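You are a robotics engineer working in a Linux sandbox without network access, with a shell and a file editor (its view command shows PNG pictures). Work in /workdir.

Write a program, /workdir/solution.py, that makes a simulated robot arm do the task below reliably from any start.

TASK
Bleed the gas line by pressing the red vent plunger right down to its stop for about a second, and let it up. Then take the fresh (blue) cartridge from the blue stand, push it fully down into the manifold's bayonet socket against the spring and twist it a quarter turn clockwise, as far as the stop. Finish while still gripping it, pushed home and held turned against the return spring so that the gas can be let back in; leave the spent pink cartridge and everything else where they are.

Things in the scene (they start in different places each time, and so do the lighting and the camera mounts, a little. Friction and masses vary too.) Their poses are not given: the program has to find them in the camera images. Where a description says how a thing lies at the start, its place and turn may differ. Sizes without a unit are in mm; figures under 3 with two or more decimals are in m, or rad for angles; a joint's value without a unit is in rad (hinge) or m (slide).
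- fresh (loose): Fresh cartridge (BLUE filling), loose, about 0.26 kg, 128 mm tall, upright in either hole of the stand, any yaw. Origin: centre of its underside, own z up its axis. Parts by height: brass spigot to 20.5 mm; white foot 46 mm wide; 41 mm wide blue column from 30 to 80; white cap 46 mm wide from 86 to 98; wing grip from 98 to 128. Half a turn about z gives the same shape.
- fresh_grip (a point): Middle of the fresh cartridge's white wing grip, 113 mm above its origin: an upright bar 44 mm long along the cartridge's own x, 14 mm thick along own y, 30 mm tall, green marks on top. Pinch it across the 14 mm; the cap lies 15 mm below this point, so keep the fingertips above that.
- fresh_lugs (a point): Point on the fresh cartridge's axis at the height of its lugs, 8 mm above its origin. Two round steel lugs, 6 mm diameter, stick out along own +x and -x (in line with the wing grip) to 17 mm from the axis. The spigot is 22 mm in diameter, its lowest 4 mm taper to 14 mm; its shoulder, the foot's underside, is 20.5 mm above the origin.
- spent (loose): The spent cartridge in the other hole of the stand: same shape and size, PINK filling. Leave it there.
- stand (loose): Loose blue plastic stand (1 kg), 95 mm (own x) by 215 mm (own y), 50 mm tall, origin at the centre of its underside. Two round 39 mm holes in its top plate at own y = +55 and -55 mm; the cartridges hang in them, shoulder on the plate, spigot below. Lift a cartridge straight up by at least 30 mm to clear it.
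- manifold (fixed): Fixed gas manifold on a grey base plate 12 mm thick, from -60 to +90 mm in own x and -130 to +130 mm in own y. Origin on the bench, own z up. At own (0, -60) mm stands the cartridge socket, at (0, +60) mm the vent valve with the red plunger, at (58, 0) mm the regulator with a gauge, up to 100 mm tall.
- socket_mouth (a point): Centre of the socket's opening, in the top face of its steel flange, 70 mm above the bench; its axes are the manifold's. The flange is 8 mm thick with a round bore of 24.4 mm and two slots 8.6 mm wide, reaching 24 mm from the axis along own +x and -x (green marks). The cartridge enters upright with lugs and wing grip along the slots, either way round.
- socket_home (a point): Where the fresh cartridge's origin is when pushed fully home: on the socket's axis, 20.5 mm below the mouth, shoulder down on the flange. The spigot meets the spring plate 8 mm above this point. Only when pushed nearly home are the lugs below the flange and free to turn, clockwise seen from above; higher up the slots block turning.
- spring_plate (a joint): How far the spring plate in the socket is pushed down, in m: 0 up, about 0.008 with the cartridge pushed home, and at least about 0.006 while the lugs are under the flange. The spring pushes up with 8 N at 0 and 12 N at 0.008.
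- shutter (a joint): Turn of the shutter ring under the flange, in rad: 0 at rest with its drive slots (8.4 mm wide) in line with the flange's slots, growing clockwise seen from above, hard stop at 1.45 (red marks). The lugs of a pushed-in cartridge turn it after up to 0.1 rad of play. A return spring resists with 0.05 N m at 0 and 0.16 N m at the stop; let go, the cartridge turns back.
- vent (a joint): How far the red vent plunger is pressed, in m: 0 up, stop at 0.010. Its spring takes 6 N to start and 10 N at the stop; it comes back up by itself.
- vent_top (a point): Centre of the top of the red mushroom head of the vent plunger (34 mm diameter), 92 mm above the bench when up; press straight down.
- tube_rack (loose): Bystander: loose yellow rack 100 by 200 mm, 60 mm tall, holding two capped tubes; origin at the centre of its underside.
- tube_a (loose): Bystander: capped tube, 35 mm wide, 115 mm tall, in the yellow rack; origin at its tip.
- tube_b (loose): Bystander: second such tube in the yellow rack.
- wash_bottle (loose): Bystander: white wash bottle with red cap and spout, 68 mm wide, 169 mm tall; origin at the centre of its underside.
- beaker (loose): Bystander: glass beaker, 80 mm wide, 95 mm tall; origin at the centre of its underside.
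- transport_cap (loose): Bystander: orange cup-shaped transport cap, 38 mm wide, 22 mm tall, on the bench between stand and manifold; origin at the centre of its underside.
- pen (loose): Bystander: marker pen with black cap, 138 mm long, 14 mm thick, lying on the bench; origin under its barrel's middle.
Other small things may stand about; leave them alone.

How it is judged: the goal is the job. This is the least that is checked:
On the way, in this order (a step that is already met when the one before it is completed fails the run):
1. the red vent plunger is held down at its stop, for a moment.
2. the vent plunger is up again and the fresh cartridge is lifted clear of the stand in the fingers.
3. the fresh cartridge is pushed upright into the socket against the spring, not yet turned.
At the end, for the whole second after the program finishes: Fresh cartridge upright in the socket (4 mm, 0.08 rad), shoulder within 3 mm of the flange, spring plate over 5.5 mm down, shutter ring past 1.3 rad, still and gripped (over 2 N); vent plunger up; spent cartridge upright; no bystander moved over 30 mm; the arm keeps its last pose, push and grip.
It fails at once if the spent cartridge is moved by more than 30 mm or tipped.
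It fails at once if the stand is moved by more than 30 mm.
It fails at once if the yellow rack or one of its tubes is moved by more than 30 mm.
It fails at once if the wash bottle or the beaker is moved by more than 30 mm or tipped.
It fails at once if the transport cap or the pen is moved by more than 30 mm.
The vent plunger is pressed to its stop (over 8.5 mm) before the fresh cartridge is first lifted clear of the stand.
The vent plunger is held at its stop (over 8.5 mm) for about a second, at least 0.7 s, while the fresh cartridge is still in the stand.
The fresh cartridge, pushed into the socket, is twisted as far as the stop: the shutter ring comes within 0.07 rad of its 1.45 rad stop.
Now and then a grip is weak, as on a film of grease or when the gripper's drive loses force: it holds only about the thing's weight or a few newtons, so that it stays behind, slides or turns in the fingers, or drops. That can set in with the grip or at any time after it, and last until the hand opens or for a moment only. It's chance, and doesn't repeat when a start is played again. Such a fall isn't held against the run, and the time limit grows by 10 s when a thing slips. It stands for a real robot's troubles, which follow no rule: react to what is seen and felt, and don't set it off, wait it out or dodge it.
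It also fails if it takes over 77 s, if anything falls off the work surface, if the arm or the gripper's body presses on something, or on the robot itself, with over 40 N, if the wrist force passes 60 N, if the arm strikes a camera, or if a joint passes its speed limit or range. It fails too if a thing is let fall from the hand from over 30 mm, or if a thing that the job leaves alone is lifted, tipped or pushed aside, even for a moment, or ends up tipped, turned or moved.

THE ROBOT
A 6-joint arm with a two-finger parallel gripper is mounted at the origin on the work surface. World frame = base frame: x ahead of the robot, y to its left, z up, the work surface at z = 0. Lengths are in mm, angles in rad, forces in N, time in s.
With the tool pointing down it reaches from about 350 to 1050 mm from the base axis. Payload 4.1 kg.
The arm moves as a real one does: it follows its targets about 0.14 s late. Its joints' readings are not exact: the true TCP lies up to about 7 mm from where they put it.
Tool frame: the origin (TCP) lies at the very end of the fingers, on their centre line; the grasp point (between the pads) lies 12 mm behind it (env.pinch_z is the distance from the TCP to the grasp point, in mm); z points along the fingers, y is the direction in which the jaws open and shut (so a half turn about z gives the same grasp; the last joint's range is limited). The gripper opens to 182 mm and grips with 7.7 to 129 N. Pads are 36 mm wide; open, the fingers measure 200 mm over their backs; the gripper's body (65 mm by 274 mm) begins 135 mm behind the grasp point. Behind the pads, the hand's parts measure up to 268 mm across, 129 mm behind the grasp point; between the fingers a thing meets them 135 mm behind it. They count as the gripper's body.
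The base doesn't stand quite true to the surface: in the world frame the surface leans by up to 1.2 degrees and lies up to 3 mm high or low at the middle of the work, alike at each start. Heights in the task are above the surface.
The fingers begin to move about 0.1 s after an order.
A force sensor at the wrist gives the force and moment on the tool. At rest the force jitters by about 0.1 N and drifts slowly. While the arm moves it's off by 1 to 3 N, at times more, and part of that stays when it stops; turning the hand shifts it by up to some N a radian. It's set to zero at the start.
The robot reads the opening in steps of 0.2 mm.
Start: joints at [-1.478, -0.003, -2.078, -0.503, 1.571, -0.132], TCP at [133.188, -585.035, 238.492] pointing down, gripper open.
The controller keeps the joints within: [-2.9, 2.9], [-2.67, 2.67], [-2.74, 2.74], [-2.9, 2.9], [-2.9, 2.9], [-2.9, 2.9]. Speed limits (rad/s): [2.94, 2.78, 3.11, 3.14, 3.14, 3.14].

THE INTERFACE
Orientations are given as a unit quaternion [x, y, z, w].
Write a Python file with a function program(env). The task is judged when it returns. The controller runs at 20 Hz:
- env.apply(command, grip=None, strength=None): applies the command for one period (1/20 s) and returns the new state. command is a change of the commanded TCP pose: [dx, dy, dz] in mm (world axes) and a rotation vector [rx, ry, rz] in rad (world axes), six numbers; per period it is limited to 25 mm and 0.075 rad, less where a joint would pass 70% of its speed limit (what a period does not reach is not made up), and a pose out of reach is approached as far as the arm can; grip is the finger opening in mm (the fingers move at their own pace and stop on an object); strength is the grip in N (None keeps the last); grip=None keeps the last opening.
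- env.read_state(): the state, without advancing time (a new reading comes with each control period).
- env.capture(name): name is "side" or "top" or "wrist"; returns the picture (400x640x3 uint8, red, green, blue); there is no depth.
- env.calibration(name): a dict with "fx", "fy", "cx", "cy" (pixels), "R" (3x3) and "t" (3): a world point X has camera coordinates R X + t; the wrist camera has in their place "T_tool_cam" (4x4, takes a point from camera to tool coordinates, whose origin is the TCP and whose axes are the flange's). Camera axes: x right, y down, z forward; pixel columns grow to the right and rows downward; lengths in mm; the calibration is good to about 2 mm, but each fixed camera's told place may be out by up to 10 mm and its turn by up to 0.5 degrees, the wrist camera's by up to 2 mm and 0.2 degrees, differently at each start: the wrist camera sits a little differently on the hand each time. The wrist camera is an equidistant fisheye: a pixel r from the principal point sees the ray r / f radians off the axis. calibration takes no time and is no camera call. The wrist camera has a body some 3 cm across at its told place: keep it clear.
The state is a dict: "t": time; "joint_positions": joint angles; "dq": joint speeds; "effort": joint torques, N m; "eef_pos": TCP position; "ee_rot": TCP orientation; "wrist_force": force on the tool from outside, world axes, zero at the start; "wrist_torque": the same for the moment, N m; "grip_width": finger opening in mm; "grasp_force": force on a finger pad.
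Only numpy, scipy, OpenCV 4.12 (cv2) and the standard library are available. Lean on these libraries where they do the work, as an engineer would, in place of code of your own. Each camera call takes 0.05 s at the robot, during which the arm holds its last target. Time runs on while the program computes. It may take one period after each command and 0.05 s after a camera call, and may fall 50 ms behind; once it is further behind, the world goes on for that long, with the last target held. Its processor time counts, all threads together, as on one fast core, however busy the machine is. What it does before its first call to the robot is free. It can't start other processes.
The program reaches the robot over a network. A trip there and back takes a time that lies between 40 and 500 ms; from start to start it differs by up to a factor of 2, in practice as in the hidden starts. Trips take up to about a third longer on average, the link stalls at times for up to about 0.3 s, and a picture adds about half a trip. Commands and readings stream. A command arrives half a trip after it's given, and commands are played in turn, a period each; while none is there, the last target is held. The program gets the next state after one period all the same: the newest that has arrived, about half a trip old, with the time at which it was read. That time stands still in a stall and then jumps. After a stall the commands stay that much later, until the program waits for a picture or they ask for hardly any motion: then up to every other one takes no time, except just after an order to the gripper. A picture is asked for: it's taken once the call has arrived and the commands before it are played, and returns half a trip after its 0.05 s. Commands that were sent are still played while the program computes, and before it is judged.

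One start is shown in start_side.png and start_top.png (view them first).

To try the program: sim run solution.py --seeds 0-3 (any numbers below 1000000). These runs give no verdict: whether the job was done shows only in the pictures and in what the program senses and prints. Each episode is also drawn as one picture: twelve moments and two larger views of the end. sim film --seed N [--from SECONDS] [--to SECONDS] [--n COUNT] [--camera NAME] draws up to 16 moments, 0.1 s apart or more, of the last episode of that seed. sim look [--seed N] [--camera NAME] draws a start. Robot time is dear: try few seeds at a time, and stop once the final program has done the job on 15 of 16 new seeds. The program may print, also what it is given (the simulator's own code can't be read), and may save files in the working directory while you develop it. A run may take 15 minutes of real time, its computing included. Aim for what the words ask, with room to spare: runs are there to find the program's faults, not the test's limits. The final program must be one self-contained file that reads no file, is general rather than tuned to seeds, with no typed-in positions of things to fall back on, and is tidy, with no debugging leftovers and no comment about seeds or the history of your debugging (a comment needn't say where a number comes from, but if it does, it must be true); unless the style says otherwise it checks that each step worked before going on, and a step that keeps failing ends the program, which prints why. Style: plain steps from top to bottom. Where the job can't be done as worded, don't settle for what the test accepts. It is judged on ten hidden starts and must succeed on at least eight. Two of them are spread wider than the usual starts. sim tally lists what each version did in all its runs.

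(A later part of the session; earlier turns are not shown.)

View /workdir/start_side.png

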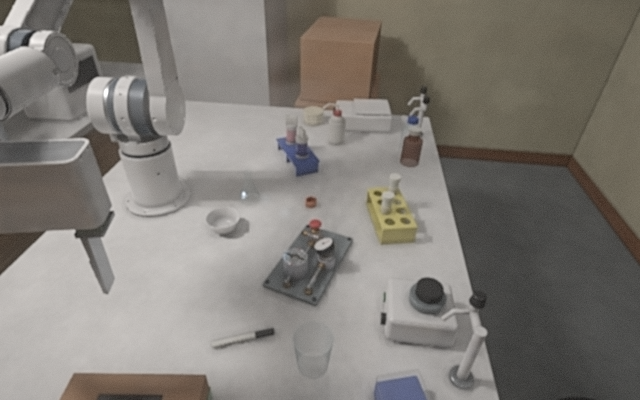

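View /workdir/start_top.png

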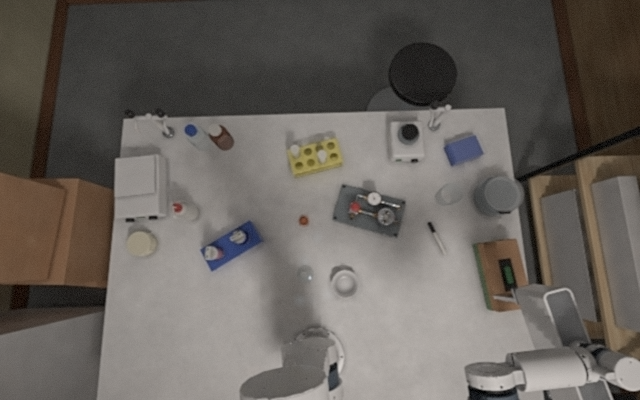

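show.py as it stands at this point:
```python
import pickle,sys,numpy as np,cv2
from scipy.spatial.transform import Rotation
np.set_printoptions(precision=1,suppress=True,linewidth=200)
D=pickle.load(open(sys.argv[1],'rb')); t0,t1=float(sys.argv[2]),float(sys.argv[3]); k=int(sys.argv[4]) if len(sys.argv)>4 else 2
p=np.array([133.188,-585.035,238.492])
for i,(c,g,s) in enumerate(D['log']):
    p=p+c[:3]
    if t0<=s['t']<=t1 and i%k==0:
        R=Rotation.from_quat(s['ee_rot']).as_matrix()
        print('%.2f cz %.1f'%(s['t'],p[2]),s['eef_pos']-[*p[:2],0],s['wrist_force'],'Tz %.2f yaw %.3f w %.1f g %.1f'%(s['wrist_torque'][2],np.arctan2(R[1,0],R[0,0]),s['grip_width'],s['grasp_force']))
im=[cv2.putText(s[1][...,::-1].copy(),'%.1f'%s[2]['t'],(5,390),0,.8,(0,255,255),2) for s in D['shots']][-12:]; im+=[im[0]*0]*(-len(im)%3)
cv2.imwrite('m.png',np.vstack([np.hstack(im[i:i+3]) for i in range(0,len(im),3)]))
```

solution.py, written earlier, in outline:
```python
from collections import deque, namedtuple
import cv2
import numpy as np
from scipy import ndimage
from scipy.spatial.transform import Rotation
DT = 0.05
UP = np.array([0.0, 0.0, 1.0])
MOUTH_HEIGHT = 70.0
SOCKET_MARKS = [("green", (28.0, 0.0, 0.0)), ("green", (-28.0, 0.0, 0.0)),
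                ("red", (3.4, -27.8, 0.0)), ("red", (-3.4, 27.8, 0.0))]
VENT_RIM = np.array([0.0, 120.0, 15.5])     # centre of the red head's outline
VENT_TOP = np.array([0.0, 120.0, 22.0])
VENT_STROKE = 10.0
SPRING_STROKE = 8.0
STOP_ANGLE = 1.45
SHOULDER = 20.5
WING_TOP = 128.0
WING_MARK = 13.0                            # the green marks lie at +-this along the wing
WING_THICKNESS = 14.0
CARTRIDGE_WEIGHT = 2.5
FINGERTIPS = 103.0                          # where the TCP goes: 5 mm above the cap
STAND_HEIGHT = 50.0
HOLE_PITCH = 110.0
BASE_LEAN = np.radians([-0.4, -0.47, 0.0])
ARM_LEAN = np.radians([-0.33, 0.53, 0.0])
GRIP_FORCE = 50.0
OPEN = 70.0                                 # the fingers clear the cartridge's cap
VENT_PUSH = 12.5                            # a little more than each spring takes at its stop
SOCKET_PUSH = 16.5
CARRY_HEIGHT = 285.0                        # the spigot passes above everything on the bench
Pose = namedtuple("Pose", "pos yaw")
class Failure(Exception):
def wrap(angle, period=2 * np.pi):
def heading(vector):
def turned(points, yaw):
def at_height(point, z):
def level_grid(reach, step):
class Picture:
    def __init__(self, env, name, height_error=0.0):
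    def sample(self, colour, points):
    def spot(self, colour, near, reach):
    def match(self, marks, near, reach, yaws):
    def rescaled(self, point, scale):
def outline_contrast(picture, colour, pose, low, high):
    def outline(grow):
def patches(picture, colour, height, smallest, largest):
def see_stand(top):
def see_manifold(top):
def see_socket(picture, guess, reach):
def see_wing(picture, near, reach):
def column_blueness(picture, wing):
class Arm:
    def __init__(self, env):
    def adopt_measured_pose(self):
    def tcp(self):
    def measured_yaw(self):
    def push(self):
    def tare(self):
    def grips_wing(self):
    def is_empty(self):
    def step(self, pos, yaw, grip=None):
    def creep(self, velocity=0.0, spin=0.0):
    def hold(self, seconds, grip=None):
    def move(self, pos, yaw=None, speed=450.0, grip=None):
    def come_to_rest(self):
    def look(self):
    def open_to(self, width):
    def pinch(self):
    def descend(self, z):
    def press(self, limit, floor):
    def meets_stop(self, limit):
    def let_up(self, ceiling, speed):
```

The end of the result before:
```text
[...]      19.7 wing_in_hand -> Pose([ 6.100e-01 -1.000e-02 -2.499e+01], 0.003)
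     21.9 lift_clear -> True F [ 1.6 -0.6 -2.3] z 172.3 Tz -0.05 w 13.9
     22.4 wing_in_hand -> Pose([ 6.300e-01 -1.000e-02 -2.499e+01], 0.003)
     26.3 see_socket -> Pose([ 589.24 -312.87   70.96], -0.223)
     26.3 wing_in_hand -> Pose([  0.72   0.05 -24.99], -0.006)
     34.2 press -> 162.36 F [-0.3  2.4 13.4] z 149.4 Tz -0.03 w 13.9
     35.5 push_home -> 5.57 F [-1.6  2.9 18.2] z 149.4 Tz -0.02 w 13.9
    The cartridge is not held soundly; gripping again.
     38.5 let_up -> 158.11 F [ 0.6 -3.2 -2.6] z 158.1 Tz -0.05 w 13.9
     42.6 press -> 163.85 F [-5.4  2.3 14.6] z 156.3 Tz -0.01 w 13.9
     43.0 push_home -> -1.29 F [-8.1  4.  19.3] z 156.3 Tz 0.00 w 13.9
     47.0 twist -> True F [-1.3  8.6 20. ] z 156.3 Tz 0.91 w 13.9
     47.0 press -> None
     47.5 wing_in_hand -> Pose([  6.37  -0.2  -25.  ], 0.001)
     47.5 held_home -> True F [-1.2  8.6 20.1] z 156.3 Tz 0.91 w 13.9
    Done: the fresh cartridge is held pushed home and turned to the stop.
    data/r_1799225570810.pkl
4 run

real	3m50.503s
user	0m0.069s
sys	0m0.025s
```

```bash
cd /workdir; echo s4; python3 show.py data/r_1799225534951.pkl 32 45 3; cp m.png m4.png;  echo s12; python3 show.py data/r_1799225570810.pkl 35 44 3
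```

View /workdir/m4.png

```bash
cd /workdir; sim film --seed 12 --from 36 --to 44 --n 12 --camera wrist
```

```text
s4
32.04 cz 183.3 [  0.1  -0.3 187.1] [ 3.1 -1.4 -2.3] Tz 0.03 yaw -0.296 w 13.9 g 49.9
32.19 cz 182.2 [  0.3  -0.3 184.6] [ 3.  -1.4 -2.4] Tz 0.03 yaw -0.296 w 13.9 g 49.9
32.34 cz 181.2 [  0.3  -0.3 183.2] [ 3.2 -1.1 -2.2] Tz 0.02 yaw -0.296 w 13.9 g 49.9
32.49 cz 180.1 [  0.2  -0.3 182. ] [ 2.7 -1.5 -2.5] Tz 0.03 yaw -0.296 w 13.9 g 49.9
32.64 cz 179.1 [  0.2  -0.3 180.9] [ 2.8 -1.4 -2.1] Tz 0.03 yaw -0.296 w 13.9 g 49.9
32.79 cz 178.0 [  0.1  -0.3 179.7] [ 2.7 -1.  -2. ] Tz 0.02 yaw -0.296 w 13.9 g 49.9
32.94 cz 177.0 [  0.1  -0.4 178.6] [ 2.7 -1.7 -2.2] Tz 0.03 yaw -0.296 w 13.9 g 49.9
33.09 cz 175.9 [ -0.    0.1 177.6] [ 2.8 -1.5 -2. ] Tz 0.02 yaw -0.296 w 13.9 g 49.9
33.23 cz 174.9 [ -0.1   0.1 176.6] [ 3.1 -1.6 -2. ] Tz 0.02 yaw -0.296 w 13.9 g 49.9
33.38 cz 173.8 [ -0.    0.1 175.5] [ 3.1 -1.7 -2.2] Tz 0.03 yaw -0.296 w 13.9 g 49.9
33.52 cz 172.8 [ -0.1   0.1 174.6] [ 2.8 -1.3 -2.2] Tz 0.02 yaw -0.296 w 13.9 g 49.9
33.68 cz 171.7 [ -0.1   0.1 173.4] [ 3.2 -1.4 -2. ] Tz 0.03 yaw -0.296 w 13.9 g 49.9
33.84 cz 170.7 [ -0.1   0.2 172.3] [ 3.4 -1.2 -2.3] Tz 0.02 yaw -0.296 w 13.9 g 49.9
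33.84 cz 170.0 [ -0.1   0.2 172.3] [ 3.4 -1.2 -2.3] Tz 0.02 yaw -0.296 w 13.9 g 49.9
34.14 cz 170.0 [ -0.2   0.1 170.6] [ 3.2 -1.5 -2.3] Tz 0.02 yaw -0.296 w 13.9 g 49.9
34.29 cz 170.0 [  0.    0.2 170.4] [ 2.9 -1.2 -1.9] Tz 0.02 yaw -0.296 w 13.9 g 49.9
34.43 cz 169.3 [ -0.1   0.1 169.9] [ 2.9 -1.5 -2.5] Tz 0.02 yaw -0.296 w 13.9 g 49.9
34.59 cz 168.2 [  0.1   0.2 169.9] [ 3.2 -1.5 -1.9] Tz 0.03 yaw -0.296 w 13.9 g 49.9
34.74 cz 167.2 [  0.4   0.3 169.4] [ 3.1 -1.  -2. ] Tz 0.03 yaw -0.296 w 13.9 g 49.9
34.88 cz 166.1 [ -0.3   0.1 167.6] [ 3.  -1.4 -2.3] Tz 0.01 yaw -0.296 w 13.9 g 49.9
35.04 cz 165.1 [  0.2   0.2 167.1] [ 2.2 -1.6  2.9] Tz 0.03 yaw -0.296 w 13.9 g 49.9
35.19 cz 164.2 [  0.7   0.4 166.7] [ 1.5 -1.9  5.8] Tz 0.03 yaw -0.296 w 13.9 g 49.9
35.33 cz 163.5 [  0.7   0.4 165.8] [ 1.4 -2.1  5.9] Tz 0.03 yaw -0.296 w 13.9 g 49.9
35.48 cz 162.9 [  0.7   0.4 165. ] [ 1.2 -2.   6.5] Tz 0.03 yaw -0.296 w 13.9 g 49.9
35.64 cz 162.3 [  0.7   0.4 164.3] [ 1.  -1.8  6.8] Tz 0.03 yaw -0.296 w 13.9 g 50.0
35.77 cz 161.7 [  0.7   0.4 163.8] [ 0.9 -1.7  7. ] Tz 0.03 yaw -0.296 w 13.9 g 50.0
35.92 cz 161.1 [  0.8   0.4 163.2] [ 0.9 -1.9  7.2] Tz 0.03 yaw -0.296 w 13.9 g 50.0
36.09 cz 160.6 [  0.8   0.4 162.5] [ 0.6 -1.5  7.8] Tz 0.03 yaw -0.296 w 13.9 g 50.0
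36.23 cz 160.1 [  0.8   0.4 162. ] [ 0.9 -1.4  7.8] Tz 0.03 yaw -0.296 w 13.9 g 50.0
36.38 cz 159.6 [  0.9   0.4 161.6] [ 0.8 -1.6  8.7] Tz 0.04 yaw -0.296 w 13.9 g 50.0
36.52 cz 159.2 [  0.9   0.4 161.1] [ 0.4 -1.8  8.5] Tz 0.03 yaw -0.296 w 13.9 g 50.0
36.69 cz 158.8 [  0.9   0.4 160.6] [ 0.8 -1.8  8.7] Tz 0.03 yaw -0.296 w 13.9 g 50.0
36.84 cz 158.4 [  0.9   0.4 160.2] [ 0.5 -1.7  8.8] Tz 0.03 yaw -0.296 w 13.9 g 50.0
36.98 cz 158.0 [  0.9   0.5 159.9] [ 0.7 -1.9  9.3] Tz 0.04 yaw -0.296 w 13.9 g 50.0
37.12 cz 157.6 [  1.    0.5 159.5] [ 0.6 -2.2  9.2] Tz 0.03 yaw -0.296 w 13.9 g 50.0
37.27 cz 157.3 [  1.    0.5 159.2] [ 0.  -1.9 10.8] Tz 0.04 yaw -0.296 w 13.9 g 50.0
37.27 cz 157.1 [  1.    0.5 159.2] [ 0.  -1.9 10.8] Tz 0.04 yaw -0.296 w 13.9 g 50.0
37.58 cz 157.1 [  1.5   0.6 159.2] [ 0.  -2.5 13.3] Tz 0.04 yaw -0.296 w 13.9 g 50.0
37.74 cz 157.0 [  1.7   0.7 159.2] [-0.1 -2.  14.5] Tz 0.04 yaw -0.296 w 13.9 g 50.0
37.88 cz 157.0 [  1.7   0.7 159.2] [-0.3 -2.1 14.6] Tz 0.04 yaw -0.296 w 13.9 g 50.0
38.04 cz 157.0 [  1.8   0.7 159.2] [-0.5 -2.3 15.1] Tz 0.04 yaw -0.296 w 13.9 g 50.0
38.19 cz 156.6 [  1.9   0.7 159.2] [-0.8 -2.7 15.1] Tz 0.04 yaw -0.296 w 13.9 g 50.0
38.34 cz 156.6 [  1.8   0.7 159.2] [-0.3 -2.2 15.2] Tz 0.05 yaw -0.296 w 13.9 g 50.0
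38.49 cz 156.6 [  1.8   0.7 159.2] [-0.6 -2.4 15.2] Tz 0.04 yaw -0.296 w 13.9 g 50.0
38.64 cz 156.6 [  1.8   0.7 159.2] [-0.4 -2.4 15.2] Tz 0.04 yaw -0.296 w 13.9 g 50.0
38.79 cz 156.2 [  1.8   0.7 159.2] [-0.6 -2.5 15.2] Tz 0.04 yaw -0.296 w 13.9 g 50.0
38.93 cz 156.2 [  2.3   0.9 159.1] [-3.  -3.4 20.1] Tz 0.06 yaw -0.296 w 13.9 g 50.0
39.07 cz 156.2 [  2.4   0.9 159.1] [-4.5 -3.4 21.9] Tz 0.05 yaw -0.296 w 13.9 g 50.0
39.24 cz 156.2 [  2.4   0.9 159.1] [-4.3 -3.5 21.7] Tz 0.06 yaw -0.296 w 13.9 g 50.0
39.39 cz 156.2 [  2.4   0.9 159.1] [-4.4 -3.7 22.2] Tz 0.11 yaw -0.305 w 13.9 g 50.0
39.54 cz 156.2 [  2.4   0.8 159.1] [-4.6 -6.4 23. ] Tz 0.16 yaw -0.378 w 13.9 g 50.1
39.69 cz 156.2 [  2.4   0.8 159.1] [-4.4 -8.1 23.6] Tz 0.17 yaw -0.466 w 13.9 g 50.2
39.83 cz 156.2 [  2.4   0.8 159.1] [-5.8 -7.3 23.6] Tz 0.16 yaw -0.550 w 13.9 g 50.3
39.98 cz 156.2 [  2.4   0.8 159.1] [-7.2 -8.1 24.3] Tz 0.19 yaw -0.640 w 13.9 g 50.4
40.14 cz 156.2 [  2.4   0.8 159.1] [-9.8 -8.8 25.3] Tz 0.21 yaw -0.735 w 13.9 g 50.5
40.19 cz 156.2 [  2.4   0.8 159.1] [-10.7  -8.4  26. ] Tz 0.21 yaw -0.765 w 13.9 g 50.5
40.42 cz 156.2 [  2.4   0.8 159.1] [-11.1  -7.2  25.7] Tz 0.22 yaw -0.895 w 13.9 g 50.5
40.59 cz 156.2 [  2.4   0.8 159.1] [-12.2  -6.3  27.2] Tz 0.24 yaw -0.965 w 13.9 g 50.6
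40.73 cz 156.2 [  2.4   0.8 159.1] [-13.3  -6.5  28.7] Tz 0.25 yaw -1.034 w 13.9 g 50.7
40.89 cz 156.2 [  2.4   0.9 159.1] [-15.5  -5.9  31.4] Tz 0.27 yaw -1.125 w 13.9 g 50.9
41.04 cz 156.5 [  2.4   0.9 159.2] [-14.3  -5.   29.6] Tz 0.27 yaw -1.215 w 14.0 g 50.9
41.19 cz 156.5 [  2.4   0.9 159.2] [-15.2  -4.8  32.2] Tz 0.27 yaw -1.302 w 14.0 g 50.9
41.34 cz 156.8 [  2.4   0.9 159.2] [-15.7  -4.8  34.8] Tz 0.29 yaw -1.370 w 14.0 g 51.0
41.48 cz 157.7 [  2.4   0.9 159.2] [-17.2  -4.9  37. ] Tz 0.31 yaw -1.449 w 14.0 g 51.1
41.63 cz 158.6 [  2.4   0.9 159.2] [-18.1  -4.5  38.2] Tz 0.32 yaw -1.483 w 14.0 g 51.2
41.78 cz 159.5 [  2.4   0.9 159.2] [-15.   -3.3  33.2] Tz 0.27 yaw -1.488 w 14.0 g 50.8
41.93 cz 159.5 [  2.4   0.9 159.2] [-14.9  -3.1  34.4] Tz 0.29 yaw -1.489 w 14.0 g 50.8
42.09 cz 160.4 [  2.2   0.9 159.1] [-16.7  -3.7  44.5] Tz 0.33 yaw -1.526 w 14.0 g 50.7
42.23 cz 161.3 [  1.8   0.8 159.1] [-13.9  -1.7  36.9] Tz 0.29 yaw -1.569 w 14.0 g 50.4
42.39 cz 161.9 [  1.1   0.6 159. ] [-9.3  0.3 28.2] Tz 0.24 yaw -1.578 w 13.9 g 50.0
42.54 cz 161.9 [  0.4   0.4 159. ] [-5.   1.8 21.3] Tz 0.19 yaw -1.582 w 13.9 g 49.8
42.68 cz 161.9 [  0.2   0.3 159. ] [-6.3  2.4 22.9] Tz 0.22 yaw -1.636 w 13.9 g 49.9
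42.84 cz 161.9 [  0.1   0.3 159.1] [-6.1  2.9 23.4] Tz 0.23 yaw -1.723 w 13.9 g 49.9
42.99 cz 161.9 [  0.1   0.3 159. ] [-7.   2.6 23.3] Tz 0.23 yaw -1.766 w 13.9 g 49.9
43.14 cz 161.9 [  0.1   0.3 159.1] [-7.1  3.  23.8] Tz 0.24 yaw -1.788 w 13.9 g 49.9
43.28 cz 161.9 [  0.1   0.3 159. ] [-7.1  2.6 23.6] Tz 0.24 yaw -1.805 w 13.9 g 49.9
43.44 cz 161.9 [  0.1   0.3 159.1] [-7.3  3.  24.2] Tz 0.25 yaw -1.824 w 13.9 g 49.9
43.59 cz 161.9 [  0.1   0.3 159.1] [-6.9  2.9 24.5] Tz 0.25 yaw -1.842 w 13.9 g 49.9
43.73 cz 161.9 [  0.    0.3 159.1] [-7.1  3.4 24.9] Tz 0.44 yaw -1.859 w 13.9 g 49.9
43.89 cz 161.9 [  0.    0.3 159.1] [-7.5  2.9 24.7] Tz 0.67 yaw -1.877 w 13.9 g 50.0
44.03 cz 161.9 [  0.    0.3 159.1] [-7.8  3.3 25.2] Tz 0.86 yaw -1.893 w 13.9 g 50.0
44.19 cz 161.9 [  0.    0.3 159.1] [-7.8  3.7 25.6] Tz 0.91 yaw -1.900 w 13.9 g 50.0
44.34 cz 161.9 [  0.    0.3 159.1] [-8.   3.7 25.2] Tz 0.90 yaw -1.901 w 13.9 g 50.0
s12
35.04 cz 147.6 [  0.9  -0.7 149.4] [-0.9  2.4 14.2] Tz -0.03 yaw -0.217 w 13.9 g 38.0
35.18 cz 147.2 [  0.9  -0.7 149.4] [-0.8  2.7 14.4] Tz -0.02 yaw -0.217 w 13.9 g 38.0
35.33 cz 147.2 [  1.3  -1.  149.4] [-1.7  2.2 17.6] Tz -0.01 yaw -0.217 w 13.9 g 38.9
35.49 cz 147.2 [  1.5  -1.1 149.4] [-1.6  3.1 18. ] Tz -0.02 yaw -0.217 w 13.9 g 38.1
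35.65 cz 147.2 [  1.5  -1.1 149.4] [-1.6  2.8 17.9] Tz -0.02 yaw -0.217 w 13.9 g 38.0
35.80 cz 147.2 [  1.5  -1.1 149.4] [-1.6  2.9 18.2] Tz -0.01 yaw -0.217 w 13.9 g 38.0
35.94 cz 147.2 [  1.5  -1.1 149.4] [-1.7  2.9 18.3] Tz -0.01 yaw -0.217 w 13.9 g 38.0
36.09 cz 148.2 [  1.5  -1.1 149.4] [-1.5  3.  18.1] Tz -0.01 yaw -0.217 w 13.9 g 38.0
36.24 cz 149.7 [  1.5  -1.1 149.4] [-1.7  2.9 18.2] Tz -0.02 yaw -0.217 w 13.9 g 38.0
36.33 cz 151.2 [  1.5  -1.1 149.4] [-1.6  3.  18.3] Tz -0.02 yaw -0.217 w 13.9 g 38.0
36.33 cz 151.7 [  1.5  -1.1 149.4] [-1.6  3.  18.3] Tz -0.02 yaw -0.217 w 13.9 g 38.0
36.69 cz 151.7 [  1.5  -1.1 149.4] [-1.5  3.1 18.4] Tz -0.02 yaw -0.217 w 13.9 g 38.0
36.84 cz 151.7 [  1.4  -1.1 149.4] [ 0.4  2.  21.4] Tz -0.03 yaw -0.217 w 13.9 g 38.5
37.00 cz 153.2 [  1.4  -1.1 149.4] [ 0.6  2.1 21.4] Tz -0.03 yaw -0.217 w 13.9 g 38.0
37.14 cz 154.7 [  0.8  -0.7 149.4] [ 2.5 -0.6 13.6] Tz -0.04 yaw -0.217 w 13.9 g 37.0
37.29 cz 156.2 [ -0.1  -0.2 149.7] [ 2.1 -2.9  8.7] Tz -0.05 yaw -0.217 w 13.9 g 37.7
37.44 cz 157.7 [ -0.8   0.3 150.2] [ 1.9 -3.4  8.5] Tz -0.06 yaw -0.217 w 13.9 g 38.0
37.60 cz 159.2 [ -1.5   0.8 151. ] [ 1.9 -3.4  7.9] Tz -0.06 yaw -0.217 w 13.9 g 38.0
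37.74 cz 160.7 [ -2.1   1.2 151.7] [ 1.8 -4.6  7.5] Tz -0.06 yaw -0.217 w 13.9 g 38.0
37.90 cz 162.2 [ -2.8   1.6 152.4] [ 1.9 -5.6  6.5] Tz -0.07 yaw -0.217 w 13.9 g 37.9
38.04 cz 163.7 [ -3.5   2.  153.1] [ 1.2 -5.9  5.5] Tz -0.07 yaw -0.217 w 13.9 g 37.9
38.19 cz 165.2 [ -3.3   1.9 154.7] [ 1.  -4.6  5.8] Tz -0.05 yaw -0.217 w 13.9 g 38.0
38.34 cz 166.7 [ -3.3   2.  156.1] [ 1.6 -4.6  5. ] Tz -0.06 yaw -0.217 w 13.9 g 38.0
38.50 cz 168.2 [ -3.5   2.1 158.1] [ 0.6 -3.2 -2.6] Tz -0.05 yaw -0.217 w 13.9 g 36.1
38.64 cz 168.2 [ -2.7   1.7 161.8] [ 0.4 -0.7 -2.9] Tz -0.04 yaw -0.217 w 13.9 g 38.0
38.79 cz 168.2 [ -0.8   0.4 166.4] [ 0.7 -1.5  0.2] Tz -0.03 yaw -0.217 w 16.7 g 0.0
38.95 cz 171.5 [  0.1  -0.2 168.2] [ 0.3 -1.4  0.5] Tz -0.04 yaw -0.217 w 21.8 g 0.0
39.10 cz 177.7 [ -0.3   0.  167.9] [ 1.  -1.1  0.1] Tz -0.05 yaw -0.217 w 22.0 g 0.0
39.25 cz 176.8 [ -0.7   0.3 171.4] [ 0.7 -1.1  0.1] Tz -0.04 yaw -0.217 w 22.0 g 0.0
39.39 cz 174.2 [  0.7  -0.7 178.2] [ 0.7 -1.3  0.5] Tz -0.05 yaw -0.217 w 22.0 g 0.0
39.54 cz 170.7 [  0.8  -0.7 178.6] [ 0.7 -1.   0.1] Tz -0.05 yaw -0.217 w 22.0 g 0.0
39.68 cz 167.2 [  0.9  -0.8 177.9] [ 0.4 -0.6  0. ] Tz -0.04 yaw -0.217 w 22.0 g 0.0
39.84 cz 164.6 [  2.7  -2.1 174.5] [ 1.6 -1.1  0.8] Tz -0.04 yaw -0.217 w 22.0 g 0.0
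39.99 cz 163.7 [  0.7  -0.7 167.7] [ 0.5 -0.7  0.1] Tz -0.05 yaw -0.217 w 22.0 g 0.0
40.13 cz 163.7 [  0.1  -0.2 164.6] [ 0.5 -1.  -0.1] Tz -0.04 yaw -0.217 w 22.0 g 0.0
40.29 cz 163.7 [  0.   -0.2 163.9] [ 0.6 -0.7  0.2] Tz -0.04 yaw -0.217 w 22.0 g 0.0
40.45 cz 163.7 [  0.   -0.2 163.9] [ 0.8 -1.1  0. ] Tz -0.04 yaw -0.217 w 17.9 g 0.0
40.60 cz 163.0 [ -0.   -0.2 163.9] [ 0.4 -1.4  0.6] Tz -0.04 yaw -0.217 w 13.9 g 50.0
40.74 cz 161.9 [  0.1  -0.3 163.8] [-0.5 -0.9  2.9] Tz -0.05 yaw -0.217 w 13.9 g 50.0
40.89 cz 161.1 [  0.2  -0.4 163. ] [-0.8 -0.6  5.4] Tz -0.03 yaw -0.217 w 13.9 g 50.0
41.04 cz 160.4 [  0.2  -0.4 161.9] [-0.6 -0.3  5.7] Tz -0.03 yaw -0.217 w 13.9 g 50.0
41.19 cz 159.7 [  0.3  -0.4 161.2] [-0.8 -0.3  6.2] Tz -0.03 yaw -0.217 w 13.9 g 50.0
41.35 cz 159.0 [  0.3  -0.4 160.5] [-1.2 -0.   6.8] Tz -0.04 yaw -0.217 w 13.9 g 50.0
41.49 cz 158.4 [  0.3  -0.4 159.9] [-1.4 -0.2  7. ] Tz -0.03 yaw -0.217 w 13.9 g 50.0
41.65 cz 157.8 [  0.3  -0.4 159.3] [-1.4  0.2  7.4] Tz -0.03 yaw -0.217 w 13.9 g 50.0
41.80 cz 157.3 [  0.3  -0.4 158.7] [-1.6  0.4  7.6] Tz -0.03 yaw -0.217 w 13.9 g 50.0
41.94 cz 156.8 [  0.3  -0.4 158.2] [-1.7  0.2  7.8] Tz -0.03 yaw -0.217 w 13.9 g 50.0
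42.09 cz 156.3 [  0.3  -0.4 157.7] [-1.6  0.5  7.9] Tz -0.02 yaw -0.217 w 13.9 g 50.0
42.25 cz 155.8 [  0.3  -0.4 157.2] [-2.3  0.5  8.5] Tz -0.02 yaw -0.217 w 13.9 g 50.0
42.40 cz 155.4 [  0.3  -0.4 156.7] [-2.1  0.7  9. ] Tz -0.02 yaw -0.217 w 13.9 g 50.0
42.54 cz 155.0 [  0.3  -0.5 156.3] [-3.   1.1 10.3] Tz -0.02 yaw -0.217 w 13.9 g 50.0
42.67 cz 154.9 [  0.5  -0.5 156.3] [-5.7  2.7 15.4] Tz -0.01 yaw -0.217 w 13.9 g 50.0
42.85 cz 154.9 [  0.6  -0.6 156.3] [-8.2  4.  19. ] Tz -0.00 yaw -0.217 w 13.9 g 50.0
42.99 cz 154.9 [  0.5  -0.6 156.3] [-8.2  4.  19.3] Tz -0.00 yaw -0.217 w 13.9 g 50.0
43.14 cz 154.9 [  0.5  -0.6 156.3] [-8.3  4.2 19.2] Tz 0.01 yaw -0.217 w 13.9 g 50.0
43.29 cz 154.9 [  0.6  -0.5 156.3] [-6.4  4.4 17.6] Tz 0.07 yaw -0.237 w 13.9 g 50.0
43.44 cz 154.9 [  0.7  -0.4 156.3] [-7.4  5.  19.1] Tz 0.14 yaw -0.313 w 13.9 g 50.0
43.59 cz 154.9 [  0.7  -0.4 156.3] [-6.7  6.7 20.5] Tz 0.17 yaw -0.401 w 13.9 g 50.0
43.74 cz 154.9 [  0.8  -0.2 156.3] [-9.3  8.2 21.7] Tz 0.21 yaw -0.491 w 13.9 g 50.0
43.89 cz 154.9 [  0.8  -0.2 156.3] [-8.9  9.3 22.9] Tz 0.24 yaw -0.581 w 13.9 g 50.0
```

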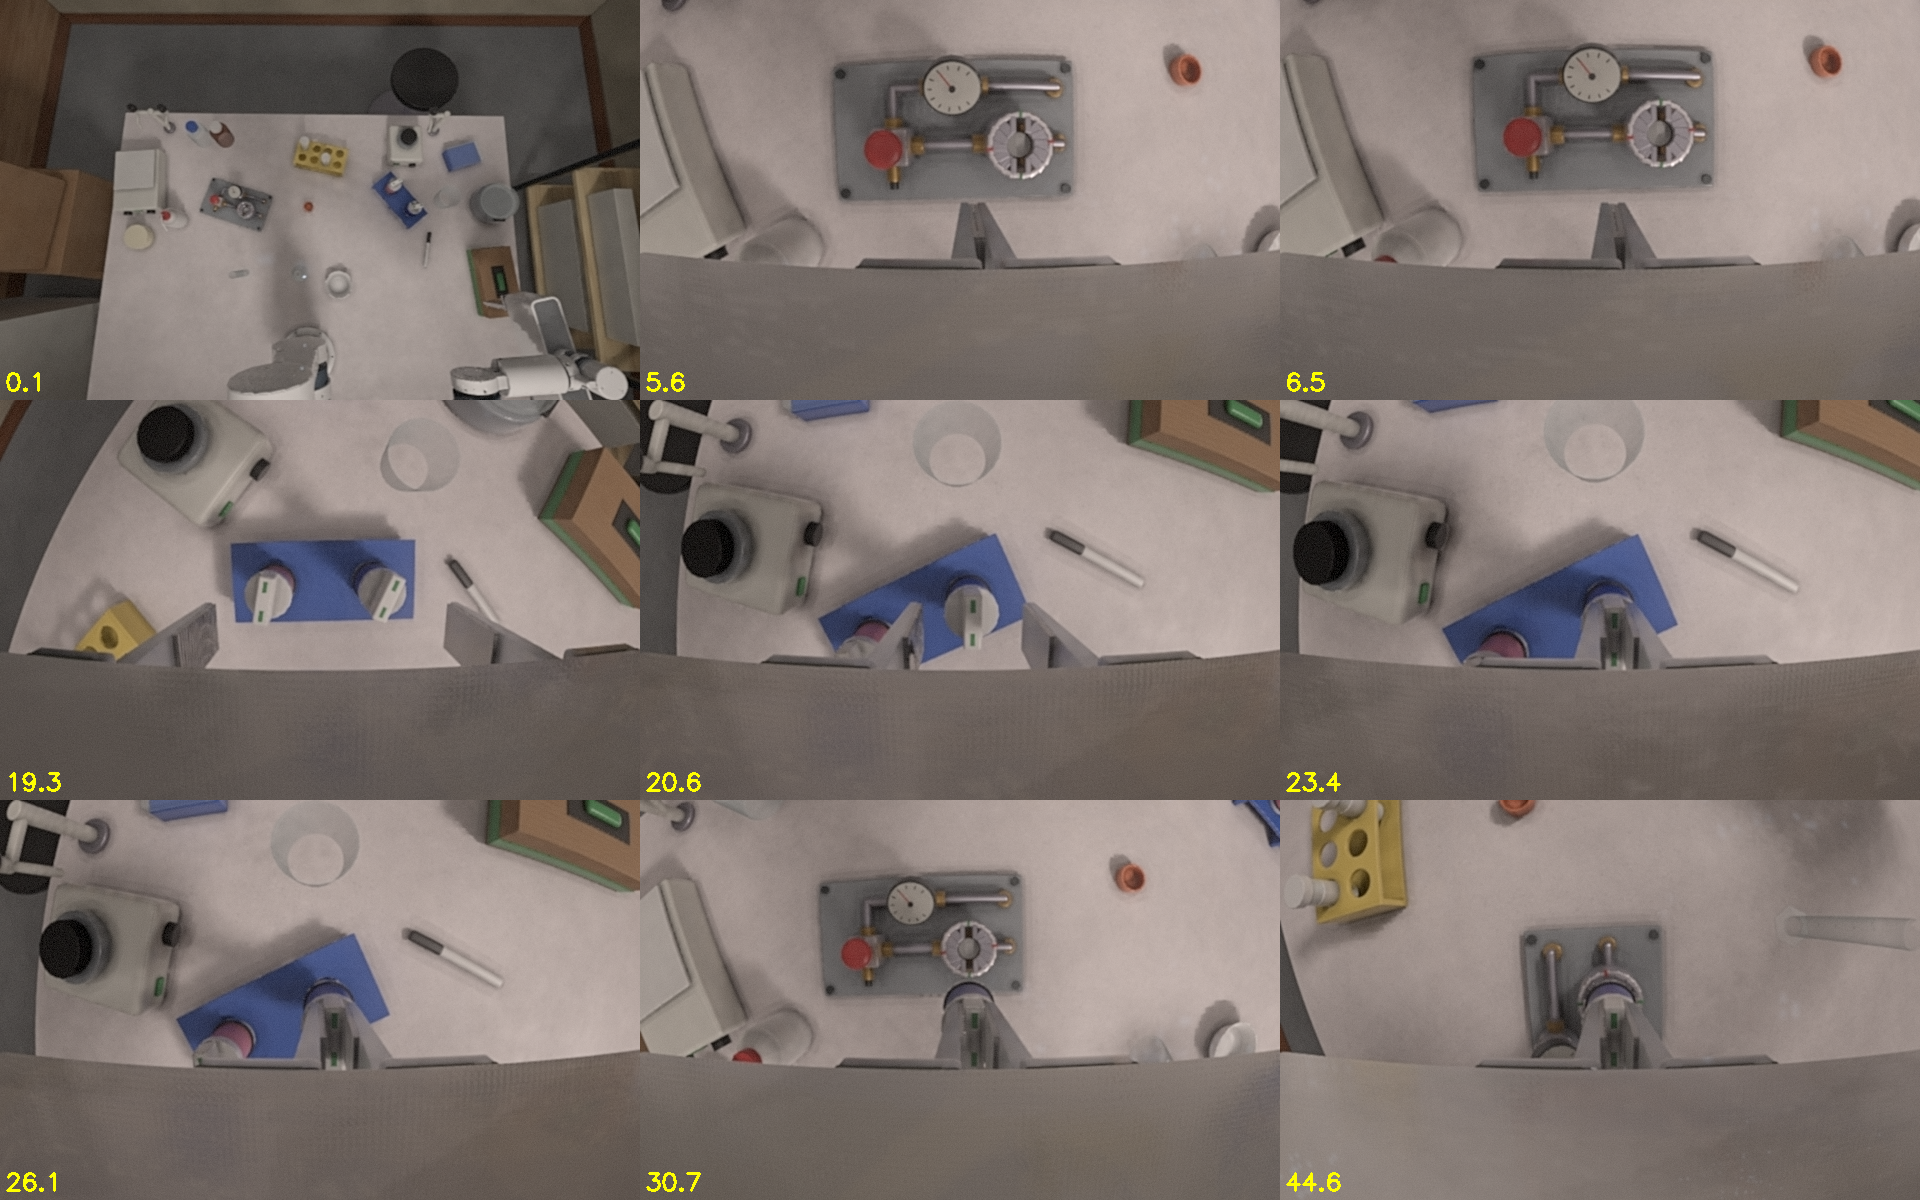

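```text
picture: /workdir/pics/part_0_12.png
```

View /workdir/pics/part_0_12.png

```bash
cd /workdir; cat > marks.py <<'E'
import solution as S,pickle,glob,numpy as np,cv2,sys
np.set_printoptions(precision=2,suppress=True,linewidth=200)
class Fake:
    def __init__(s,im,st,cal): s.a=im,st,cal
    def capture(s,n): return s.a[0]
    def read_state(s): return s.a[1]
    def calibration(s,n): return s.a[2]
tiles=[]
for f in sorted(glob.glob('data/r_*'))[int(sys.argv[1]):]:
    D=pickle.load(open(f,'rb')); sh=D['shots']
    stand,sock=S.survey(Fake(*sh[0][1:]))
    for s in sh[1:]:
        P=S.Picture(Fake(*s[1:]),'wrist'); d=np.linalg.norm((P.tcp-sock.pos)[:2])
        if not (25<d<110): continue
        rough=P.match(S.SOCKET_MARKS+[("red",S.VENT_RIM)],sock.pos+3*S.UP,40,sock.yaw+np.radians(np.arange(-9,10,1.5)))
        out=[]
        for c,o in S.SOCKET_MARKS:
            p=rough.pos+S.turned(o,rough.yaw); v=P.sample(c,p+S.level_grid(7,.3)); out.append(v.max()-np.percentile(v,40))
        print(f[-8:],'%.1f'%s[2]['t'],np.array(out),S.see_socket(P,sock,40))
        if len(tiles)<40:
            P.maps.update({k:s[1][...,i].astype(np.float32) for i,k in enumerate('RGB')})
            g=rough.pos+S.turned(S.level_grid(38,.4),rough.yaw); tiles.append(np.dstack([P.sample(k,g) for k in 'BGR']))
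tiles+=[tiles[0]*0]*(-len(tiles)%8)
cv2.imwrite('m.png',np.vstack([np.hstack(tiles[i:i+8]) for i in range(0,len(tiles),8)]).astype(np.uint8))
E
python3 marks.py 0
```

View /workdir/m.png

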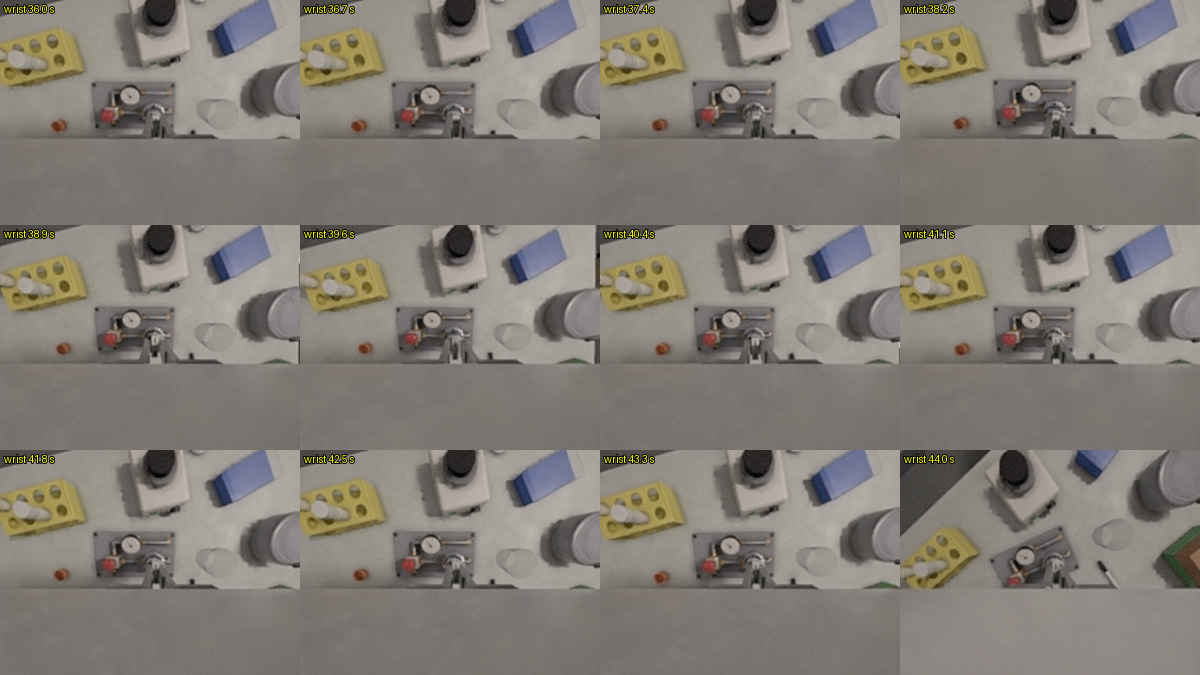

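```text
9735.pkl 3.2 [0.17 0.18 0.31 0.28] Pose(pos=array([ 450.28, -267.97,   73.14]), yaw=np.float64(0.06172676025347368))
9735.pkl 24.1 [0.13 0.11 0.2  0.19] Pose(pos=array([ 449.61, -268.41,   72.2 ]), yaw=np.float64(0.06392794456646156))
2728.pkl 5.4 [0.16 0.15 0.27 0.33] Pose(pos=array([573.18, 172.47,  75.24]), yaw=np.float64(-0.2827269315204348))
2728.pkl 25.9 [0.1  0.12 0.23 0.15] Pose(pos=array([573.69, 171.49,  74.36]), yaw=np.float64(-0.28334213721127277))
3996.pkl 3.4 [0.13 0.11 0.23 0.24] Pose(pos=array([ 582.45, -365.27,   72.94]), yaw=np.float64(0.3166709865096369))
3996.pkl 27.2 [0.09 0.07 0.19 0.16] Pose(pos=array([ 581.85, -366.09,   71.04]), yaw=np.float64(0.3154778548808772))
2990.pkl 5.1 [0.12 0.12 0.31 0.28] Pose(pos=array([426.28,  41.17,  75.23]), yaw=np.float64(-0.33925160853392033))
2990.pkl 28.4 [0.09 0.06 0.21 0.16] Pose(pos=array([426.62,  40.21,  76.07]), yaw=np.float64(-0.34170070420850607))
2524.pkl 3.6 [0.18 0.14 0.23 0.27] Pose(pos=array([ 436.36, -194.85,   71.98]), yaw=np.float64(-0.15252339346571553))
2524.pkl 26.9 [0.14 0.12 0.2  0.16] Pose(pos=array([ 435.51, -195.09,   71.44]), yaw=np.float64(-0.1538558942036945))
7239.pkl 5.2 [0.15 0.11 0.29 0.26] Pose(pos=array([415.01,  91.52,  78.24]), yaw=np.float64(-0.08228456436397491))
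7239.pkl 28.7 [0.09 0.07 0.19 0.18] Pose(pos=array([413.45,  89.9 ,  77.31]), yaw=np.float64(-0.08212675834496985))
9921.pkl 5.7 [0.11 0.07 0.23 0.29] Pose(pos=array([532.69, 244.02,  76.82]), yaw=np.float64(-0.28918398579744364))
9921.pkl 30.6 [0.09 0.07 0.16 0.19] Pose(pos=array([532.04, 242.56,  76.74]), yaw=np.float64(-0.29014599644798156))
5701.pkl 2.9 [0.16 0.18 0.36 0.35] Pose(pos=array([ 437.33, -347.55,   72.77]), yaw=np.float64(-0.18929846152661223))
5701.pkl 27.1 [0.1  0.07 0.25 0.24] Pose(pos=array([ 435.79, -347.01,   70.51]), yaw=np.float64(-0.18235528269907753))
7849.pkl 5.5 [0.16 0.11 0.27 0.29] Pose(pos=array([599.93, 228.44,  77.66]), yaw=np.float64(-0.24114099989176996))
7849.pkl 28.5 [0.09 0.07 0.21 0.18] Pose(pos=array([599.55, 226.64,  76.87]), yaw=np.float64(-0.24107406866510694))
5598.pkl 5.6 [0.16 0.11 0.23 0.29] Pose(pos=array([529.74, 187.06,  77.56]), yaw=np.float64(-0.32615955519509243))
5598.pkl 30.2 [0.08 0.08 0.14 0.22] Pose(pos=array([528.44, 185.34,  75.77]), yaw=np.float64(-0.32504462686364377))
6568.pkl 3.2 [0.14 0.11 0.2  0.23] Pose(pos=array([ 442.52, -379.63,   71.42]), yaw=np.float64(0.19596199266224157))
6568.pkl 26.9 [0.1  0.09 0.14 0.13] Pose(pos=array([ 442.09, -380.73,   70.85]), yaw=np.float64(0.19355053991076865))
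6596.pkl 5.2 [0.16 0.1  0.2  0.31] Pose(pos=array([545.94, 136.36,  77.9 ]), yaw=np.float64(0.20771906966492582))
6596.pkl 28.8 [0.14 0.13 0.2  0.23] Pose(pos=array([545.51, 134.56,  77.83]), yaw=np.float64(0.2054380927616255))
2936.pkl 3.0 [0.15 0.17 0.36 0.35] Pose(pos=array([ 436.44, -346.83,   72.24]), yaw=np.float64(-0.1904102172729749))
2936.pkl 27.3 [0.11 0.11 0.25 0.26] Pose(pos=array([ 435.42, -347.14,   71.07]), yaw=np.float64(-0.1873857930152758))
6576.pkl 4.9 [0.12 0.13 0.29 0.3 ] Pose(pos=array([425.66,  41.14,  74.83]), yaw=np.float64(-0.33981476427284596))
6576.pkl 30.1 [0.08 0.06 0.2  0.17] Pose(pos=array([425.3 ,  40.05,  75.38]), yaw=np.float64(-0.3377804396324473))
4951.pkl 5.6 [0.1  0.07 0.23 0.27] None
4951.pkl 6.5 [0.12 0.09 0.23 0.29] Pose(pos=array([531.89, 243.53,  76.69]), yaw=np.float64(-0.2894949428711415))
4951.pkl 30.7 [0.07 0.07 0.18 0.18] None
0810.pkl 3.4 [0.11 0.14 0.16 0.29] Pose(pos=array([ 590.38, -312.62,   74.72]), yaw=np.float64(-0.22441423037460662))
0810.pkl 26.3 [0.11 0.1  0.12 0.21] Pose(pos=array([ 589.26, -312.87,   73.44]), yaw=np.float64(-0.22295922361250975))
```

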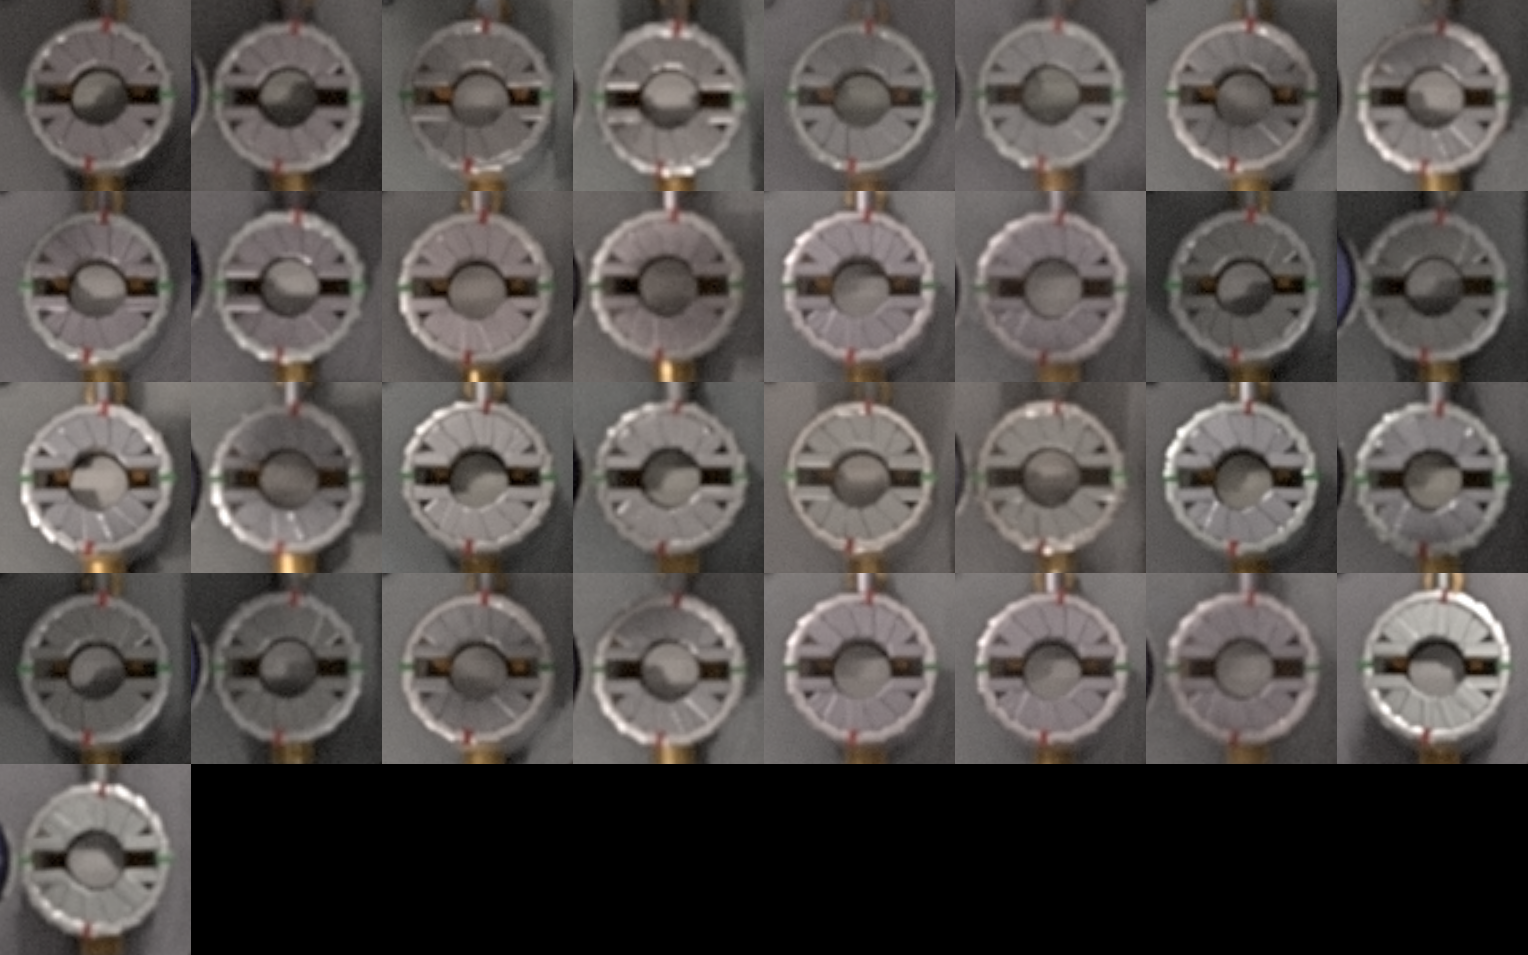

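```bash
cd /workdir; cat > edge.py <<'E'
import solution as S,pickle,glob,numpy as np,cv2,sys
from scipy import ndimage
from scipy.spatial.transform import Rotation
np.set_printoptions(precision=2,suppress=True,linewidth=200)
class Fake:
    def __init__(s,im,st,cal): s.a=im,st,cal
    def capture(s,n): return s.a[0]
    def read_state(s): return s.a[1]
    def calibration(s,n): return s.a[2]
tiles=[]
for f in sorted(glob.glob('data/r_*')):
    D=pickle.load(open(f,'rb')); sh=D['shots']; out=[]; sl=[]
    for s in sh[1:7]:
        P=S.Picture(Fake(*s[1:]),'wrist')
        xs=np.arange(26,39,.1); ys=np.arange(-85,65,2.)
        pts=np.dstack([*np.meshgrid(xs,ys),np.full((len(ys),len(xs)),-146.5)])
        g=np.abs(ndimage.gaussian_filter1d(P.sample('light',P.tcp+pts@P.tool.T),2,axis=1,order=1))
        out.append(xs[g.mean(0).argmax()])
    P=S.Picture(Fake(*sh[1][1:]),'wrist')
    P.maps.update({k:sh[1][1][...,i].astype(np.float32) for i,k in enumerate('RGB')})
    X,Y=np.meshgrid(np.arange(30,5,-.15),np.arange(-12,12,.15),indexing='ij'); g=P.tcp+np.dstack([X,Y,0*X])@P.tool.T
    tiles.append(np.dstack([P.sample(k,g) for k in 'BGR'])); tiles[-1][80,::4]=(0,0,255)
    tw=[e for e in D['ev'] if e[0]=='twist']; held=[e[3] for e in D['ev'] if e[0]=='wing_in_hand']
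    if tw:
        a,b=D['log'][tw[0][1]][2],D['log'][tw[0][1]+45][2]; dF=b['wrist_force']-a['wrist_force']
        print(f[-8:],np.array(out),held[1][5:22],S.turned(dF,-S.heading(a['eef_pos'])),np.round(S.heading(Rotation.from_quat(a['ee_rot']).apply([1,0,0]))-S.heading(a['eef_pos']),2))
tiles+=[tiles[0]*0]*(-len(tiles)%8)
cv2.imwrite('m.png',np.vstack([np.hstack(tiles[i:i+8]) for i in range(0,len(tiles),8)]).astype(np.uint8))
E
python3 edge.py
```

View /workdir/m.png

```text
9735.pkl [29.1 29.1 29.1 29.1 29.1 29.1] [ -0.32   0.23 -2 [-4.13 -4.67 -0.29] 0.59
2728.pkl [27.6 27.3 27.7 27.7 27.6 27.7] [  0.33   0.69 -2 [ 0.26 -0.56 -0.77] -0.58
3996.pkl [28.  27.8 28.  28.  28.  28.1] [ -0.96  -1.18 -2 [ 0.77 -5.81 -5.29] 0.88
2524.pkl [31.1 30.9 31.1 31.2 31.2 31.1] [  0.03   0.94 -2 [-3.25 -1.07  6.38] 0.27
7239.pkl [28.3 27.9 28.1 28.3 28.2 28.3] [  0.53   0.73 -2 [1.38 2.64 6.38] -0.3
9921.pkl [30.6 30.4 30.5 30.6 30.5 30.6] [ -0.83   0.35 -2 [-9.63  3.83 22.27] -0.72
5701.pkl [29.2 29.1 29.1 29.1 29.2 29.1] [  2.13  -0.2  -2 [ 6.88  3.76 -6.49] 0.49
7849.pkl [28.4 28.2 28.4 28.5 28.5 28.4] [  1.19  -1.24 -2 [ 8.39  2.39 -7.78] -0.61
5598.pkl [28.2 27.8 28.  28.  28.1 28.2] [  0.5    1.02 -2 [-1.74  1.02 -0.67] -0.67
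6568.pkl [28.6 28.6 28.6 28.6 28.6 28.4] [  1.17   1.   -2 [ 7.81  1.39 -7.95] 0.91
6596.pkl [28.2 28.  28.3 28.3 28.3 28.2] [  1.48  -0.5  -2 [ 3.56 -0.54 -8.98] -0.04
2936.pkl [29.1 29.1 29.1 29.1 29.1 29.1] [  1.35  -0.2  -2 [ 6.1   5.8  -2.32] 0.49
6576.pkl [27.9 27.7 28.  28.  28.  27.9] [  0.15   0.62 -2 [2.36 0.86 2.97] -0.44
4951.pkl [30.6 30.6 30.4 30.5 30.6 30.5] [ -0.58   0.31 -2 [-11.98   4.25  13.93] -0.72
0810.pkl [29.1 29.1 29.1 29.2 29.1 29.1] [ 6.300e-01 -1.00 [-2.    7.5   4.86] 0.27
```

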